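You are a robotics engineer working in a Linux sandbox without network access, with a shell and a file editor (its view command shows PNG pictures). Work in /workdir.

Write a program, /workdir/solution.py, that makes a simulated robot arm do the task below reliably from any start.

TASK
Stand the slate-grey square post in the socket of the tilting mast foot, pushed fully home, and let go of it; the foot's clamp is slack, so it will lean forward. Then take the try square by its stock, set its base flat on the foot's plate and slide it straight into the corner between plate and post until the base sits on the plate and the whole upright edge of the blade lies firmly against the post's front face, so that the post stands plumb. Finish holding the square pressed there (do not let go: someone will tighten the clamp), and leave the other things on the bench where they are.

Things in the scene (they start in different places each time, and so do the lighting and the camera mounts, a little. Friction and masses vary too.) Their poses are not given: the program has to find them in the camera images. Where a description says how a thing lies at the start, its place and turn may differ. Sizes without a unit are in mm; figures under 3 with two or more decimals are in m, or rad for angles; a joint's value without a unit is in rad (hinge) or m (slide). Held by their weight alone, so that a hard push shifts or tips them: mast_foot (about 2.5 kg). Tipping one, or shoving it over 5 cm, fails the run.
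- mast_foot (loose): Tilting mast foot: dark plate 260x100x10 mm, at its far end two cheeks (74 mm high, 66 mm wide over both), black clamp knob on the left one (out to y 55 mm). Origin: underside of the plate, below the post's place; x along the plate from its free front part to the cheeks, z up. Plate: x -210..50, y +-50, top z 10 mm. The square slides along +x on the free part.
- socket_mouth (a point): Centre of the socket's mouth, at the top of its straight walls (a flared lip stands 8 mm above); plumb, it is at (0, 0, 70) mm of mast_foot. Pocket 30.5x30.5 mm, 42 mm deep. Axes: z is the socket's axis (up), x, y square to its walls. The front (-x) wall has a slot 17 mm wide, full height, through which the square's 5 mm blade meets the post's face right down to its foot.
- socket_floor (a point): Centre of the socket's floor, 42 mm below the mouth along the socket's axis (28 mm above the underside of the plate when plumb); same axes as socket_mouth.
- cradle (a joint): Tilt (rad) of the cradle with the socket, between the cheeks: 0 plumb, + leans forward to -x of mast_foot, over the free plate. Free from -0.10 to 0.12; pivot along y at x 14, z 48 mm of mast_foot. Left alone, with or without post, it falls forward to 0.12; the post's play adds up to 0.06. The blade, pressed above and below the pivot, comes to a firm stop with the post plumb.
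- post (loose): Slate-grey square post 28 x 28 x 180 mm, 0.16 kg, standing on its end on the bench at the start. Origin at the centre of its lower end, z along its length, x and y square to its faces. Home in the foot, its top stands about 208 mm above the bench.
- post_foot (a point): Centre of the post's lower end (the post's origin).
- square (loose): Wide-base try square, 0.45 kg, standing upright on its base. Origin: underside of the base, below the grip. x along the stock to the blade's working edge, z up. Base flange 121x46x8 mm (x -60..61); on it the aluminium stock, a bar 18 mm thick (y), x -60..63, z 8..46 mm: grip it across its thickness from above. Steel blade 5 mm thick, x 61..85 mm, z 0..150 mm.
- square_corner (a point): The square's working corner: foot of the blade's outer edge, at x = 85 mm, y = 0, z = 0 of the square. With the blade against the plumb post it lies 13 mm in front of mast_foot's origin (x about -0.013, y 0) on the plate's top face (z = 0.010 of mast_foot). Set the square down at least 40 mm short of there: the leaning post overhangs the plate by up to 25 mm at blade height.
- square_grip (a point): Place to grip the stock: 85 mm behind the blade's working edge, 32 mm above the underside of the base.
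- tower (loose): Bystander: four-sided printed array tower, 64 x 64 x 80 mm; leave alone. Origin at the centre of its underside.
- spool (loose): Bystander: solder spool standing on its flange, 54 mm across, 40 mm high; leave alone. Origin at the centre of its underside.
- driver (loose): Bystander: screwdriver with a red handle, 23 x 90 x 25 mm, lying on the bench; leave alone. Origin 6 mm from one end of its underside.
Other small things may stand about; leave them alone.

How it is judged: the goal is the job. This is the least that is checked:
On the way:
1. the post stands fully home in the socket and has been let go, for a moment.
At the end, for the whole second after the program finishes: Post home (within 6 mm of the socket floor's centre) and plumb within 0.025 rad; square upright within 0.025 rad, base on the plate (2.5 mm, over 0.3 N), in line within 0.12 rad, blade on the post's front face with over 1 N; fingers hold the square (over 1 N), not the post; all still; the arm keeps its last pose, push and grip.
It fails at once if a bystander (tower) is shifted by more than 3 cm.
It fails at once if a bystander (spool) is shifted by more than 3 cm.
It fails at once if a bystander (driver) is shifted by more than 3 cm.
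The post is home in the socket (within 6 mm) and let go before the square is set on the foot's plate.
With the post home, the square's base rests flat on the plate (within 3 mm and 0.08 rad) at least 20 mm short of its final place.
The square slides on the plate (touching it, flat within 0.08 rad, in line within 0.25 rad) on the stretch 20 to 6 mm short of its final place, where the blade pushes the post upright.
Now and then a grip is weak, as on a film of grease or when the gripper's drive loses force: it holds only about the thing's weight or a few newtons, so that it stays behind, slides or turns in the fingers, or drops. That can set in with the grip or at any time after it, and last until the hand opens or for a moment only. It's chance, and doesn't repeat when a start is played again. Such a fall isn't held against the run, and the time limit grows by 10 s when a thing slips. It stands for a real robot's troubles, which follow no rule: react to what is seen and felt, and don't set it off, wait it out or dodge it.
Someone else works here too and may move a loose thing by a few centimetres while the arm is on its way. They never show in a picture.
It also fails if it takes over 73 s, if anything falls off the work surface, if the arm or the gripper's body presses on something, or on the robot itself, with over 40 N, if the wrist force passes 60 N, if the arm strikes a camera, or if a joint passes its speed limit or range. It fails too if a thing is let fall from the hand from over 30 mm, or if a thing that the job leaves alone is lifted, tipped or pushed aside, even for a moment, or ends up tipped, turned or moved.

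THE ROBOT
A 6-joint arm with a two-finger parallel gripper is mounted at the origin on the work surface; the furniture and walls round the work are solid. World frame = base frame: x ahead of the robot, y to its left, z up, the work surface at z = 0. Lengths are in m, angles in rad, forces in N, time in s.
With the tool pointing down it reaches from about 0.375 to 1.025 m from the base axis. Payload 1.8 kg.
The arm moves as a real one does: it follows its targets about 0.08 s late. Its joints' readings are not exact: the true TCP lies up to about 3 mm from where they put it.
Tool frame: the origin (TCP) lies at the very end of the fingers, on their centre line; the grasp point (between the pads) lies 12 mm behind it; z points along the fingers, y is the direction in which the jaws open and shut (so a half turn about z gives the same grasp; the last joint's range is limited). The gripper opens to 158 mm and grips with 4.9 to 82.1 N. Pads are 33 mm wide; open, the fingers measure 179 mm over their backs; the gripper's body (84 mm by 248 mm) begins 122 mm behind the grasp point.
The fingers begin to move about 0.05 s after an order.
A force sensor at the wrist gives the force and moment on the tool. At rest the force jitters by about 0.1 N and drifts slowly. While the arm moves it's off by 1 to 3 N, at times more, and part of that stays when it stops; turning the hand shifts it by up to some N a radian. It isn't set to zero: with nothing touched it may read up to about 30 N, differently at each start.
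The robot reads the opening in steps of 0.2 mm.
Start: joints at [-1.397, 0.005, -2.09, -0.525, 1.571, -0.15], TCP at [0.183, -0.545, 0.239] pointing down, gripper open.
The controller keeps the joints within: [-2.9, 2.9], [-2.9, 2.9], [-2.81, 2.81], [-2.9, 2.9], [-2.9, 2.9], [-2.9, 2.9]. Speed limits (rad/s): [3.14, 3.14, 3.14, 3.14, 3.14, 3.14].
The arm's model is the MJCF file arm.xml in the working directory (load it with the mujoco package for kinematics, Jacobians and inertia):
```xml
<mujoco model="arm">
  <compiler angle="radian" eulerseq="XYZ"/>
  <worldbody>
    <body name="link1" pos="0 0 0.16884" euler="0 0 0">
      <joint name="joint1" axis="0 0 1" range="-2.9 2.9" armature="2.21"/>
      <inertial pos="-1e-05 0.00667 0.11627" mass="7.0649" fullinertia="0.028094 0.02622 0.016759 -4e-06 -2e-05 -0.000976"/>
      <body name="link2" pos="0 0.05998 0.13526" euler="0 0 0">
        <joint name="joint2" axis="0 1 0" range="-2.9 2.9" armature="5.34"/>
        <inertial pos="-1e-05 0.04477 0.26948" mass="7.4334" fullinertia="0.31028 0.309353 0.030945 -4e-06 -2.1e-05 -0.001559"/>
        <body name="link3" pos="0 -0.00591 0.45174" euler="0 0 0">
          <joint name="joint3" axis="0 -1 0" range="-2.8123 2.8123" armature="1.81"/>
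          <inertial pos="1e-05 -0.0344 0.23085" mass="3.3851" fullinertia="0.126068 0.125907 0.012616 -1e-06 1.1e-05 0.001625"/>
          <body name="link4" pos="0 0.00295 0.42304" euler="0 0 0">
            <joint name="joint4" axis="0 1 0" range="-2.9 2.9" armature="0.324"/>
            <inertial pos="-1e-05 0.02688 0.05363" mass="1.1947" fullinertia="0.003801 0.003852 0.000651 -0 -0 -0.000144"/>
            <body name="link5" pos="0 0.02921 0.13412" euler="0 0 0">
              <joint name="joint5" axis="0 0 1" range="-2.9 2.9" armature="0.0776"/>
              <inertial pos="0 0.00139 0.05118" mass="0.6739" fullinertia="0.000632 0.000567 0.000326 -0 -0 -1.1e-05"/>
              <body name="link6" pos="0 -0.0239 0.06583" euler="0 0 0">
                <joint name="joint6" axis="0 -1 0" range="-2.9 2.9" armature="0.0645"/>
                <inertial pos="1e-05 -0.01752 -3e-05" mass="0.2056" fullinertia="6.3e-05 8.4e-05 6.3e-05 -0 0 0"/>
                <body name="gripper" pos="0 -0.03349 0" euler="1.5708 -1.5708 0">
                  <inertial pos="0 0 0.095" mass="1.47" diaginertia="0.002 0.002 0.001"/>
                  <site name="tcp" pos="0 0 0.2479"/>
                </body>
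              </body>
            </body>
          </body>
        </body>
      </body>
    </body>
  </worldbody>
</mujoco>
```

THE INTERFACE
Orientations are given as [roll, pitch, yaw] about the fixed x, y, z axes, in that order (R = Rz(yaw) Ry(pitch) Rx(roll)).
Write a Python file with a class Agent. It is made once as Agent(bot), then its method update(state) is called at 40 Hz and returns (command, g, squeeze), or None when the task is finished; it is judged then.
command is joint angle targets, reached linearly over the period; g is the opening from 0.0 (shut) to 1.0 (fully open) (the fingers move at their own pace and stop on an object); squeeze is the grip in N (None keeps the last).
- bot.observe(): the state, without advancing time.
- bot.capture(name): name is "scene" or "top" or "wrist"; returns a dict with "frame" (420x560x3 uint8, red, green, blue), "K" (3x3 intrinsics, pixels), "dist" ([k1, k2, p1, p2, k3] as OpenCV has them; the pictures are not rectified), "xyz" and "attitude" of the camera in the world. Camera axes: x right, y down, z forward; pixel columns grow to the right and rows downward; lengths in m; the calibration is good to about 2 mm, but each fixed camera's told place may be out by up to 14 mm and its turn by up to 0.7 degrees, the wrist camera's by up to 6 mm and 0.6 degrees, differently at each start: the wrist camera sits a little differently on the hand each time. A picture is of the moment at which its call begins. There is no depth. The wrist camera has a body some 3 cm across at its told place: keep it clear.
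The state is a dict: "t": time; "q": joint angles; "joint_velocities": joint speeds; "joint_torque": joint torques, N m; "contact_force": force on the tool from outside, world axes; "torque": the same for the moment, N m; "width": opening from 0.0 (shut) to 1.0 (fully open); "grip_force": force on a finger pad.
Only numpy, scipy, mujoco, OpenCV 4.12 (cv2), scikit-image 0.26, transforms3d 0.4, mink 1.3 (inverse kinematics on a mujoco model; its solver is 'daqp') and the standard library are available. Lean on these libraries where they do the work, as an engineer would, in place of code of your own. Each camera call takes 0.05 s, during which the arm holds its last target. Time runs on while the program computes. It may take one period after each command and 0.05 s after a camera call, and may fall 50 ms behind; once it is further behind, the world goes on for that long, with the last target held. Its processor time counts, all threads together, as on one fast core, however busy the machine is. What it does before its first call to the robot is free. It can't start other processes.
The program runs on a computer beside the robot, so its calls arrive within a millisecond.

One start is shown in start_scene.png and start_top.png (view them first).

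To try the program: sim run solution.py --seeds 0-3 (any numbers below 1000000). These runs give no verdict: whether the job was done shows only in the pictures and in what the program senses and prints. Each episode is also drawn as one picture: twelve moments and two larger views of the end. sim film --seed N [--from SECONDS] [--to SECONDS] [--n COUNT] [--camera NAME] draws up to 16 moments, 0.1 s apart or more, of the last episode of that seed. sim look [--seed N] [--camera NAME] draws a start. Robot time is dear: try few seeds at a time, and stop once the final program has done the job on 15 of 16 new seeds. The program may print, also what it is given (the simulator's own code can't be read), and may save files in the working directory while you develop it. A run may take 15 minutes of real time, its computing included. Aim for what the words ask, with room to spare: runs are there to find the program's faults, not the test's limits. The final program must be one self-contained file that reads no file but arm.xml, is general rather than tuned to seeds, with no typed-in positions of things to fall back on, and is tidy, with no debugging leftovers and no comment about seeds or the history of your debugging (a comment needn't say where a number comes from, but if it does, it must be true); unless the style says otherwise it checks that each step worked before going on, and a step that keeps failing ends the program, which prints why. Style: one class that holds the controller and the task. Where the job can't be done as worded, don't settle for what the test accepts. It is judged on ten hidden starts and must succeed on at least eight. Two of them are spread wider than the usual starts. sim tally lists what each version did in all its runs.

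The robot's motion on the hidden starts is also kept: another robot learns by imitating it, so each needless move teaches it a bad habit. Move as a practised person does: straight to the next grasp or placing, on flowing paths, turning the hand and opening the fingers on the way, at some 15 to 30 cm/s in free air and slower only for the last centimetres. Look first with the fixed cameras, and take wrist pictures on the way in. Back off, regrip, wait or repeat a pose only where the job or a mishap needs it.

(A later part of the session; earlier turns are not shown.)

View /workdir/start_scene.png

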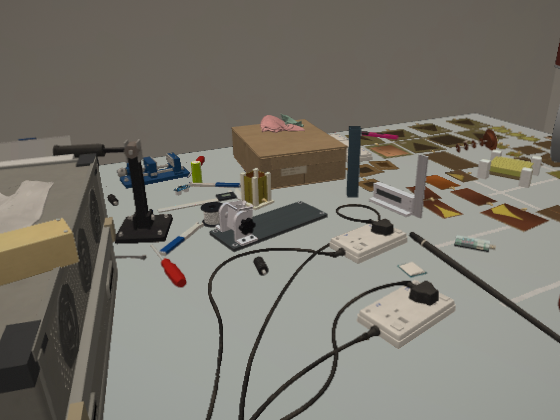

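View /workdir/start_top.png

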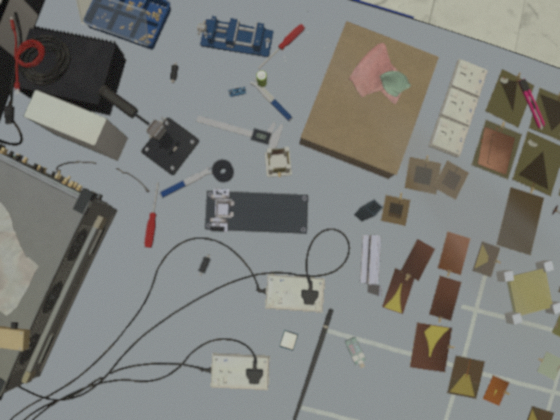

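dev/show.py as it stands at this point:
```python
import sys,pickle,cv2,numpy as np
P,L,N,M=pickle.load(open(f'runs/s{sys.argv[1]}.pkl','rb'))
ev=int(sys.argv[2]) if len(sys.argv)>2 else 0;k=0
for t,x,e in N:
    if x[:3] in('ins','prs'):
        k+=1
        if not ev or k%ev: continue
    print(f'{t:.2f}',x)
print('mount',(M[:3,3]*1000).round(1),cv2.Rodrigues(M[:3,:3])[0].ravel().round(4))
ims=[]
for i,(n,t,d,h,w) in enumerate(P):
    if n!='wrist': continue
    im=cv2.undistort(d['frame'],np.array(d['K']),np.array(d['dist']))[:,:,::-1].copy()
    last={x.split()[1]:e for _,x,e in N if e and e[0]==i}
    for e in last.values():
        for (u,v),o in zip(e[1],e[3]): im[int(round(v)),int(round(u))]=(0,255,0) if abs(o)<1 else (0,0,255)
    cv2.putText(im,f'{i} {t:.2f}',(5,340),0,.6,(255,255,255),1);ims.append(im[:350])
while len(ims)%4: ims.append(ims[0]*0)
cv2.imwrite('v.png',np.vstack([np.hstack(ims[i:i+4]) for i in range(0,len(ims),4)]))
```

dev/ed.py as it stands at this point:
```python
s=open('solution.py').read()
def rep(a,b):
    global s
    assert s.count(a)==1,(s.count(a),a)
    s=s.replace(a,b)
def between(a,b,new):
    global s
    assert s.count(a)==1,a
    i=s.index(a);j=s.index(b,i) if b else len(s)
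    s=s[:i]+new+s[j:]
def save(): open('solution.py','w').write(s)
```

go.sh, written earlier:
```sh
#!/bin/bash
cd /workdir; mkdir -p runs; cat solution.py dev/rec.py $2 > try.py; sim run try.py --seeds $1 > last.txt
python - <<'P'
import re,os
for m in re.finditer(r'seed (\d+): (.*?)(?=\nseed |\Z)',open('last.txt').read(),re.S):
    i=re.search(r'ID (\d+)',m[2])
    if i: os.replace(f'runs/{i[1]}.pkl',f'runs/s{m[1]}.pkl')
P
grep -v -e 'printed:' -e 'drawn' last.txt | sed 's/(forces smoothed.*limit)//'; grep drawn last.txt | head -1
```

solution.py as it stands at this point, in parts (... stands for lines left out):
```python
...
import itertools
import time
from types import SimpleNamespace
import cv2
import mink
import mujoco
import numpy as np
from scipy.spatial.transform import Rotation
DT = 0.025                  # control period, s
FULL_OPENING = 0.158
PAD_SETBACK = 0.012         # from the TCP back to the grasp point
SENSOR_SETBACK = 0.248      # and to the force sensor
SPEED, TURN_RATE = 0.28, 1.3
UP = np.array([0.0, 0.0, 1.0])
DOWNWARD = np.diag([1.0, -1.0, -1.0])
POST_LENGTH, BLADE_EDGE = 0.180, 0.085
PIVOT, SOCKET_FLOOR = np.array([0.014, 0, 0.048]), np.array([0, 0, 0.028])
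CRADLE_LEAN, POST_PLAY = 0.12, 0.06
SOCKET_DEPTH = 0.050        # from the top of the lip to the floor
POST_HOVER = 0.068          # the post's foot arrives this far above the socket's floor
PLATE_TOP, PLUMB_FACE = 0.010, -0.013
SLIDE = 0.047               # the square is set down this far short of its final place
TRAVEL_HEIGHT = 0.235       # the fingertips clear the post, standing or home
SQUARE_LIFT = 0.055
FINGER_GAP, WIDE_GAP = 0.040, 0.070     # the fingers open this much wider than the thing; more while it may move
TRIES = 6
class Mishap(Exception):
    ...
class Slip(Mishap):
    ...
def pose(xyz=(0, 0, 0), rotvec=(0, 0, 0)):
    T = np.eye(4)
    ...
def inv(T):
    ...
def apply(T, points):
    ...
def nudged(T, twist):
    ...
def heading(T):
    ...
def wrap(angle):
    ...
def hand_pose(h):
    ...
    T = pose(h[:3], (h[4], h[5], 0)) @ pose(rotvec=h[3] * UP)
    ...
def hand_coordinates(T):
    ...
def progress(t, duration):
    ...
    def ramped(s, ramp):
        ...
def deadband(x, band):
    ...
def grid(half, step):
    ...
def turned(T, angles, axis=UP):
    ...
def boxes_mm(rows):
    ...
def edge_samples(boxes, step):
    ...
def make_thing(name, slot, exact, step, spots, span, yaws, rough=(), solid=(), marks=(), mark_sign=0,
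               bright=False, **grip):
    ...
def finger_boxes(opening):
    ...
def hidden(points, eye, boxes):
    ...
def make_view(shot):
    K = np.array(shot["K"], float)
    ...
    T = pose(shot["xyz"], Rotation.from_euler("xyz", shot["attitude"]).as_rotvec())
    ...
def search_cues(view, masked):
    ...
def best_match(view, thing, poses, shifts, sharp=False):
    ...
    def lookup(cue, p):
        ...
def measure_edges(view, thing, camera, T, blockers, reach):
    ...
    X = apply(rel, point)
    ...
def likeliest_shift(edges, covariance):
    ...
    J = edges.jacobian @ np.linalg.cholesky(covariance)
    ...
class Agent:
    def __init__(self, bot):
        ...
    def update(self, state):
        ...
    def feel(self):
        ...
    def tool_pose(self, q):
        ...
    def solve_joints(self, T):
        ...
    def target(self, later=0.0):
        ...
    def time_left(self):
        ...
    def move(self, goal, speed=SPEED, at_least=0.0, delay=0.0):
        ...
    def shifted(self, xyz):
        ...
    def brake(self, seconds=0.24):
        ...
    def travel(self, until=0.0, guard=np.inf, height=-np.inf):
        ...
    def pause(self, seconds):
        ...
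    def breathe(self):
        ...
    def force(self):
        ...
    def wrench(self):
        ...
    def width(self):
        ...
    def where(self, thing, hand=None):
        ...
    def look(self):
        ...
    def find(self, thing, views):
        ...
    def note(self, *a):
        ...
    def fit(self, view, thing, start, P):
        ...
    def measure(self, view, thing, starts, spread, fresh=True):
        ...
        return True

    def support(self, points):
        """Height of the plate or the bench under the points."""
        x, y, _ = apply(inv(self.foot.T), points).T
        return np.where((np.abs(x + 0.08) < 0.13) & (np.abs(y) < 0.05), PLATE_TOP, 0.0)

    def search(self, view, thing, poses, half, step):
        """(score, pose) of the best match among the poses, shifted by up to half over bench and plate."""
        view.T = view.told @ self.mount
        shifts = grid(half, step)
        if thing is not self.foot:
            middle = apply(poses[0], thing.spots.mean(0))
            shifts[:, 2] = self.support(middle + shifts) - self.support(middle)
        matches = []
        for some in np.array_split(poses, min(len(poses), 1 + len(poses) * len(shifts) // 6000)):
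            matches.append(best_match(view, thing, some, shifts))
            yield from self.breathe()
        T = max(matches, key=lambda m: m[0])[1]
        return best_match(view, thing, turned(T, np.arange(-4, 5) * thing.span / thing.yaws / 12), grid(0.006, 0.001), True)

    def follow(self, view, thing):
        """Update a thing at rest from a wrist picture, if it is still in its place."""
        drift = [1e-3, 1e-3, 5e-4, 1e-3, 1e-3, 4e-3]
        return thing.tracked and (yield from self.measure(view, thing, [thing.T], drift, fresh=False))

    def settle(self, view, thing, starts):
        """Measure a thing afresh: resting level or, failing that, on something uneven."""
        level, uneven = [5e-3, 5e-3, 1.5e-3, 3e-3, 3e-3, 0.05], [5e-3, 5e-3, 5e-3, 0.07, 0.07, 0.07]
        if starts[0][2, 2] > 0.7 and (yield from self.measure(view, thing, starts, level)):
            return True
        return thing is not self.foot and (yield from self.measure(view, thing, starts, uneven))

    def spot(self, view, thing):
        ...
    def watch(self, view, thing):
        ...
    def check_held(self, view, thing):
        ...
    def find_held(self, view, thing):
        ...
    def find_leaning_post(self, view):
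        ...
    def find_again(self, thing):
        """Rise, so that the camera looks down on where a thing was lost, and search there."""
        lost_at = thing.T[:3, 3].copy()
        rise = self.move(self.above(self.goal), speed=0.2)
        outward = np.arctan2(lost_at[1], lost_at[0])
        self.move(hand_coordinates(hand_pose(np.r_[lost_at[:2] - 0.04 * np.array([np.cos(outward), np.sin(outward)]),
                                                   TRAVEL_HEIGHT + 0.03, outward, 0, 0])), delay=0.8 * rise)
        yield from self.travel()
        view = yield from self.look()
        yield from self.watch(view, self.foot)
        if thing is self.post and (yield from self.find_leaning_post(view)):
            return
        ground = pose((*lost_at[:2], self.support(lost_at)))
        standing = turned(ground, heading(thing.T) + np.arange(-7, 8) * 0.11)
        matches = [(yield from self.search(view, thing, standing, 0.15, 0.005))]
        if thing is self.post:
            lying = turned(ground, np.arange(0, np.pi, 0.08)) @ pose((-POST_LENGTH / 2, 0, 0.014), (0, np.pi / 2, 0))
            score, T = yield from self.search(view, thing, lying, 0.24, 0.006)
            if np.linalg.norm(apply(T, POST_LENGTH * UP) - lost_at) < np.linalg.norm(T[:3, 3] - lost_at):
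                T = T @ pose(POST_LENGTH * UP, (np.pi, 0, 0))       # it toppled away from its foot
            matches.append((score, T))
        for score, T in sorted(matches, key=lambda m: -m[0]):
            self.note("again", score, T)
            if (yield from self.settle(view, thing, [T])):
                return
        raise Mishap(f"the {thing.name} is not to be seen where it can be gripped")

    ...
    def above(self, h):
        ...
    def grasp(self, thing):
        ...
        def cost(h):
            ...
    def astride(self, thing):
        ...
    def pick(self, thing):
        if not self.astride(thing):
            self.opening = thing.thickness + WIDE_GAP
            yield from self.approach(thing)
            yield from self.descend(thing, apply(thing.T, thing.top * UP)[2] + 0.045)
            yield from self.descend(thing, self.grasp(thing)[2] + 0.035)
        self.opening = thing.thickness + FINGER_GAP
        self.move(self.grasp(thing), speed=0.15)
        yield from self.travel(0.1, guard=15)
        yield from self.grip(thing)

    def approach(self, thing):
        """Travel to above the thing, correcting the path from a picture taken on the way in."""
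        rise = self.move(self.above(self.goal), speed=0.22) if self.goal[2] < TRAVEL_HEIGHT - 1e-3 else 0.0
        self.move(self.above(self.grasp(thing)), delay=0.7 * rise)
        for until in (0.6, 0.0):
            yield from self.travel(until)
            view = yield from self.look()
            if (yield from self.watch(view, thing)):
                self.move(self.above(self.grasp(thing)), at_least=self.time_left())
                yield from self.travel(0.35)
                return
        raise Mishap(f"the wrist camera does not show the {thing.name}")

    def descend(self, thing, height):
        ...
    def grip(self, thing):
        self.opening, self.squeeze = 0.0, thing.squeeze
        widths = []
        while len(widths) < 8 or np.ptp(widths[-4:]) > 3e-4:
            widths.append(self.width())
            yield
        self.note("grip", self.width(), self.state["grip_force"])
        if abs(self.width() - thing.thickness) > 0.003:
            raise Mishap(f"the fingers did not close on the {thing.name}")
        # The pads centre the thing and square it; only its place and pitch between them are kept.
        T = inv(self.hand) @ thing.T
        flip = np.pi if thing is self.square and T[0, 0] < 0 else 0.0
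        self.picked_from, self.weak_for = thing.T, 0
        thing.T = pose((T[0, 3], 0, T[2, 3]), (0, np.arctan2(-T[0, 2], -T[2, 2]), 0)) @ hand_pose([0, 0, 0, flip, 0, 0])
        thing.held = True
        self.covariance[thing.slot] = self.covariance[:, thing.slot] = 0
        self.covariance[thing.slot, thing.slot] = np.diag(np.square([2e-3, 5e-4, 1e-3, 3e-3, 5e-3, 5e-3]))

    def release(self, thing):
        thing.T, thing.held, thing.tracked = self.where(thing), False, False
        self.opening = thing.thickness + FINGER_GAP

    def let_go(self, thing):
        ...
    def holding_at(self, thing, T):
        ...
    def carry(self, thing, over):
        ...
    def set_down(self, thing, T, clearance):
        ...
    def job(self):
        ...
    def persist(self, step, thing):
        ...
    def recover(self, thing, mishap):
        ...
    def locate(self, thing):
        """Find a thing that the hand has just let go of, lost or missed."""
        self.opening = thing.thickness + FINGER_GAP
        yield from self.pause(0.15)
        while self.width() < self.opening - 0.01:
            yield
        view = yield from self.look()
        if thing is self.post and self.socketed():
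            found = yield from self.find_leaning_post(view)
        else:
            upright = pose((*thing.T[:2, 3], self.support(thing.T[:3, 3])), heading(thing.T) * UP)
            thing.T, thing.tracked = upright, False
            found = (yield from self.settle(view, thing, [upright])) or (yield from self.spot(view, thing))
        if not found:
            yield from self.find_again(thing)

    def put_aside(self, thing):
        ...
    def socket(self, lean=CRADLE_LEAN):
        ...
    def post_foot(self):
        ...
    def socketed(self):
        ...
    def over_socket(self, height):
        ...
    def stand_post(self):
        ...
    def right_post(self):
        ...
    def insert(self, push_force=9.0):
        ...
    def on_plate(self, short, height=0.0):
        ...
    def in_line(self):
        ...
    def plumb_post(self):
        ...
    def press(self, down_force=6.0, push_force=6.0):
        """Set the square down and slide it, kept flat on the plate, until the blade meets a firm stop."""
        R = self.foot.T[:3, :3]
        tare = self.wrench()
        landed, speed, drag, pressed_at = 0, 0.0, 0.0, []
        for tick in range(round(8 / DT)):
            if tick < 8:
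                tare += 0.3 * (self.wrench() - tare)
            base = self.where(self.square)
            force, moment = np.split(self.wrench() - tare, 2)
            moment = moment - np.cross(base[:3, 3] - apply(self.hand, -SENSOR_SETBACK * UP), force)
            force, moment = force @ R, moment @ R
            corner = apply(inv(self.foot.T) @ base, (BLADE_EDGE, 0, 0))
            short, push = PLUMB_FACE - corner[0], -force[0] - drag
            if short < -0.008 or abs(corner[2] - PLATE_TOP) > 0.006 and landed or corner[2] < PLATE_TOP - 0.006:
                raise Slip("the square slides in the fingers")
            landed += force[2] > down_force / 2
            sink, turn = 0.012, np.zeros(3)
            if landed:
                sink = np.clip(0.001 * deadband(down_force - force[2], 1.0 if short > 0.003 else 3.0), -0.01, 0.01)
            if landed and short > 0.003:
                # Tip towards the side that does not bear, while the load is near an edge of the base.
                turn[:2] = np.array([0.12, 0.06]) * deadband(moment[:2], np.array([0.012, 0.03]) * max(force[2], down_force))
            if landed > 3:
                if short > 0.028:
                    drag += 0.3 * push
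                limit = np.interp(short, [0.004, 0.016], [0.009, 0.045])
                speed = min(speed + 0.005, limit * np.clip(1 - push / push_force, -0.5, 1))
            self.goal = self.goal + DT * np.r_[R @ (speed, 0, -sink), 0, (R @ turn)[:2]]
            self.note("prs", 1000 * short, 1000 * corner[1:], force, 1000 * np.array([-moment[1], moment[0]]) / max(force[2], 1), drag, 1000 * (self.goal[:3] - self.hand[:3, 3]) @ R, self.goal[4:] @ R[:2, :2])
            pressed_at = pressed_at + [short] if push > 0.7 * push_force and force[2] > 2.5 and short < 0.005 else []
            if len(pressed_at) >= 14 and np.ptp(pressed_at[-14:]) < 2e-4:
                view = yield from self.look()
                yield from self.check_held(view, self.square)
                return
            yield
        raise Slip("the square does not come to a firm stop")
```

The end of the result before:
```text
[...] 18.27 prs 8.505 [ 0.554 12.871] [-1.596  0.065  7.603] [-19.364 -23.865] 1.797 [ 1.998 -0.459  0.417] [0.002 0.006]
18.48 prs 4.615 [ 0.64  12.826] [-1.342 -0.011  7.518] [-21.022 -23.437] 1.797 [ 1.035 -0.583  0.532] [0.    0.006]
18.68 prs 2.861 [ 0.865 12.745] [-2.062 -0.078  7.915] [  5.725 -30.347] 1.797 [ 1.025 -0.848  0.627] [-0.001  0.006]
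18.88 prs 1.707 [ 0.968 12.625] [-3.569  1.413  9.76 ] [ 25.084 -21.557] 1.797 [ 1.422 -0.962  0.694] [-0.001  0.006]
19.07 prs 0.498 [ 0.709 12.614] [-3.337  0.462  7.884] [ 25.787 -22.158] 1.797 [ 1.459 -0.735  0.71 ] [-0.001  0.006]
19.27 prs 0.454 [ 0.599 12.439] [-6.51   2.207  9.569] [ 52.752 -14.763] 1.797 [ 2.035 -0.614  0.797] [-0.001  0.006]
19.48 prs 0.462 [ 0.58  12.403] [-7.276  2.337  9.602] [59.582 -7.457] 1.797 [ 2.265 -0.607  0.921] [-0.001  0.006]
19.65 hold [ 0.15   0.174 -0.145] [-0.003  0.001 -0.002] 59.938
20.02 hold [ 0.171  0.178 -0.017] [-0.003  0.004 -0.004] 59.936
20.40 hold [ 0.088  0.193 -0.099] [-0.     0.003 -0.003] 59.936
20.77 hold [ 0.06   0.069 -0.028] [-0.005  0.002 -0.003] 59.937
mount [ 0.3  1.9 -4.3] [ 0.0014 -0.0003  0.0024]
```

```bash
cd /workdir; cat > dev/zz.py <<'E'
import pickle,sys,numpy as np
for s in sys.argv[1:]:
    P,L,N,M=pickle.load(open(f'runs/s{s}.pkl','rb'));T=np.array([l[0]['t'] for l in L]);z=lambda t:L[min(np.searchsorted(T,t),len(L)-1)][2][2,3]*1000
    g=[t for t,x,_ in N if x.startswith('grip')];ins=[(t,x) for t,x,_ in N if x.startswith('ins')];prs=[(t,x) for t,x,_ in N if x.startswith('prs')]
    gp=[t for t in g if t<ins[-1][0]][-1];gs=[t for t in g if t<prs[0][0]][-1]
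    print(s,'post grip z',round(z(gp),1),'mech',round(z(ins[-1][0])-(26.46+z(gp)*.9928),1),'vis',ins[-1][1].split(']')[0].split()[-1],'| sq grip z',round(z(gs),1),'mech',round(z(prs[60][0])-z(gs)-10,1),'vis',prs[60][1].split(']')[0].split()[-1],(M[2,3]*1000).round(1))
E
python dev/zz.py 0 1 2 3 4; python dev/show.py 4 | tail -22
```

```text
0 post grip z 88.6 mech -0.1 vis 0.585 | sq grip z 20.6 mech 0.2 vis 11.153 -0.6
1 post grip z 88.7 mech -0.1 vis -0.508 | sq grip z 20.3 mech 0.2 vis 10.151 -1.1
2 post grip z 86.8 mech -0.4 vis -0.273 | sq grip z 20.1 mech 0.1 vis 9.465 -3.2
3 post grip z 88.7 mech -0.2 vis 0.399 | sq grip z 20.6 mech 0.2 vis 10.273 0.7
4 post grip z 87.4 mech -0.2 vis -0.173 | sq grip z 22.5 mech 0.2 vis 12.847 -4.3
6.97 fit post True 68 [1.    1.    0.796] [ 0.058 -0.005 -0.009] [ 0. -0. -0.]
7.00 fit foot True 92 [1. 1.] [ 0.002 -0.212  0.189] [0.    0.    0.001]
10.20 fit post True 87 [1.    0.909 0.841] [-0.66   0.592 -2.428] [0.006 0.005 0.003]
10.20 home [-0.637  0.974 -2.463]
11.68 search square 0.554 [ 0.564 -0.065  0.   ] -2.749
11.70 fit square True 282 [0.938 0.897 0.966] [ 0.049 -0.828  1.267] [-0.001 -0.     0.009]
11.72 fit square True 128 [0.862 0.826 0.316] [-0.758  1.035  1.729] [-0.     0.001  0.002]
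12.93 fit square True 192 [0.961 0.872 0.775] [-0.596  0.071  0.45 ] [-0.001  0.001 -0.   ]
13.15 fit square True 182 [0.987 0.865 0.682] [-0.161  0.064 -0.055] [ 0.     0.    -0.001]
13.72 grip 0.018 59.927
14.30 fit square True 96 [0.969 0.844 1.   ] [-0.119 -0.061  0.117] [-0.     0.002  0.003]
14.32 fit foot True 36 [1. 1.] [ 1.741  0.679 -0.023] [-0.     0.001 -0.001]
15.82 fit square True 94 [0.951 0.879 1.   ] [-0.038  0.005  0.093] [-0.     0.001  0.   ]
15.85 fit foot True 33 [0.958 1.   ] [-0.019 -0.223 -0.093] [0.    0.    0.001]
16.18 fit square True 66 [0.951 0.576 0.714] [0.001 0.005 0.094] [-0.     0.001  0.   ]
16.18 fit foot True 42 [1. 1.] [-0.296 -0.187 -0.027] [-0.  0.  0.]
19.62 fit square True 100 [0.967 0.97  0.929] [-0.151 -0.036  0.141] [0. 0. 0.]
19.65 hold [ 0.15   0.174 -0.145] [-0.003  0.001 -0.002] 59.938
20.02 hold [ 0.171  0.178 -0.017] [-0.003  0.004 -0.004] 59.936
20.40 hold [ 0.088  0.193 -0.099] [-0.     0.003 -0.003] 59.936
20.77 hold [ 0.06   0.069 -0.028] [-0.005  0.002 -0.003] 59.937
mount [ 0.3  1.9 -4.3] [ 0.0014 -0.0003  0.0024]
```

```bash
cd /workdir; cat > dev/e4.py <<'E'
import sys;sys.path.insert(0,'dev')
from ed import *
import ed
rep("< 0.05), PLATE_TOP, 0.0)","< 0.05), PLATE_TOP, 0.0) + self.foot.T[2, 3]")
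rep("drift = [1e-3, 1e-3, 5e-4, 1e-3, 1e-3, 4e-3]","drift = [1e-3, 1e-3, 2e-4 if thing is self.square else 5e-4, 1e-3, 1e-3, 4e-3]")
between("        level, uneven =","        return thing is not self.foot",'''        sag = 4e-4 if thing is self.square else 1.5e-3
        level, uneven = [5e-3, 5e-3, sag, 3e-3, 3e-3, 0.05], [5e-3, 5e-3, 5e-3, 0.07, 0.07, 0.07]
        if starts[0][2, 2] > 0.7 and (yield from self.measure(view, thing, [self.upright(thing, T) for T in starts], level)):
            return True
''')
rep('''    def search(self''','''    def upright(self, thing, T):
        """The pose T, stood level on what is under it."""
        return pose((*T[:2, 3], 0.0 if thing is self.foot else self.support(T[:3, 3])), heading(T) * UP)

    def search(self''')
between("            upright = pose((*thing.T","        if not found:",'''            thing.T, thing.tracked = self.upright(thing, thing.T), False
            found = (yield from self.settle(view, thing, [thing.T])) or (yield from self.spot(view, thing))
''')
rep("np.square([2e-3, 5e-4, 1e-3, 3e-3, 5e-3, 5e-3])","np.square([2e-3, 5e-4, 7e-4, 3e-3, 5e-3, 5e-3])")
between("            yield from self.descend(thing, apply","        self.opening = thing.thickness + FINGER_GAP\n        self.move(self.grasp",'''            top = max(thing.T[2, 3] + thing.thickness, apply(thing.T, thing.top * UP)[2])
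            yield from self.descend(thing, top + 0.05)
            yield from self.descend(thing, (top + self.grasp(thing)[2]) / 2 + 0.012)
''')
rep("landed, speed, drag, pressed_at = 0, 0.0, 0.0, []","landed, speed, drag, tipping, pressed_at = 0, 0.0, 0.0, 0.0, []\n        tilt = self.goal[4:]")
rep('''            if short < -0.008 or abs(corner[2] - PLATE_TOP) > 0.006 and landed or corner[2] < PLATE_TOP - 0.006:
                raise Slip("the square slides in the fingers")
''','''            height = corner[2] - PLATE_TOP
            if short < -0.006 or height < -0.005 or landed and height > 0.005 or np.linalg.norm(self.goal[4:] - tilt) > 0.022:
                raise Slip("the square does not sit in the fingers as it did")
''')
rep('''            if landed > 3:''','''                tipping += 0.2 * (abs(moment[1]) / max(force[2], 2.0) - tipping)
            if landed > 3:''')
rep("limit = np.interp(short, [0.004, 0.016], [0.009, 0.045])","limit = np.interp(short, [0.004, 0.016], [0.009, 0.015 if tipping > 0.05 else 0.045])")
rep("and short < 0.005 else []","and short < 0.003 else []")
rep('''                view = yield from self.look()
                yield from self.check_held(view, self.square)
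                return
''','''                return
''')
save()
E
python dev/e4.py; sed -i 's/HOLD=True/HOLD=False/' dev/rec.py; dev/go.sh 5-12; python dev/zz.py 5 6 7 8 9 10 11 12
```

```text
seed 5: ran (20.85 s)
  peaks : {'wrist_N': 10.29, 'joint_speed': 0.32}
    ID 1799214792412422381 t 19.55
seed 6: ran (20.8 s)
  peaks : {'wrist_N': 10.21, 'joint_speed': 0.32}
    ID 1799214793311562606 t 19.5
seed 7: ran (21.7 s)
  peaks : {'wrist_N': 9.97, 'joint_speed': 0.54}
    5.1 s: the grip on the post has gone weak
    ID 1799214792411869068 t 20.4
seed 8: ran (20.75 s)
  peaks : {'wrist_N': 11.64, 'joint_speed': 0.34}; upsets: ['post was moved 16 mm at 3.5 s']
    ID 1799214792159782799 t 19.45
seed 9: ran (28.05 s)
  peaks : {'wrist_N': 10.25, 'joint_speed': 0.5}; upsets: ['post was moved 22 mm at 3.5 s']
    8.0 s: the post has shifted in the fingers
    20.9 s: the square has shifted in the fingers
    ID 1799214820681045979 t 26.75
seed 10: ran (20.62 s)
  peaks : {'wrist_N': 10.12, 'joint_speed': 0.52}
    ID 1799214823260156001 t 19.325
seed 11: ran (20.55 s)
  peaks : {'wrist_N': 11.67, 'joint_speed': 0.42}
    12.3 s: the wrist camera does not show the square
    15.1 s: the square is not to be seen where it can be gripped
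    16.1 s: the square is not to be seen where it can be gripped
    17.2 s: the square is not to be seen where it can be gripped
    18.2 s: the square is not to be seen where it can be gripped
    19.2 s: the square is not to be seen where it can be gripped
    Stopped: 6 tries have failed, the last because the square is not to be seen where it can be gripped
    ID 1799214823611539083 t 19.25
seed 12: ran (21.25 s)
  peaks : {'wrist_N': 10.68, 'joint_speed': 0.34}
    ID 1799214827564429161 t 19.95
8 run
seed 5 drawn, picture: /workdir/pics/film_25_5.png
5 post grip z 87.7 mech -0.1 vis -0.234 | sq grip z 20.6 mech 0.3 vis 11.2 -2.6
6 post grip z 89.2 mech -0.2 vis 0.29 | sq grip z 21.5 mech 0.2 vis 11.111 2.1
7 post grip z 88.4 mech -0.1 vis -0.304 | sq grip z 21.9 mech 0.2 vis 13.127 0.5
8 post grip z 87.8 mech -0.1 vis 0.206 | sq grip z 21.5 mech 0.3 vis 11.623 -1.3
9 post grip z 98.9 mech -10.3 vis 0.706 | sq grip z 32.7 mech -10.0 vis 11.261 -2.5
10 post grip z 87.4 mech -0.1 vis -0.408 | sq grip z 20.7 mech 0.2 vis 10.761 -4.4
Traceback (most recent call last):
  File "/workdir/dev/zz.py", line 5, in <module>
    gp=[t for t in g if t<ins[-1][0]][-1];gs=[t for t in g if t<prs[0][0]][-1]
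                                                                ~~~^^^
IndexError: list index out of range
```

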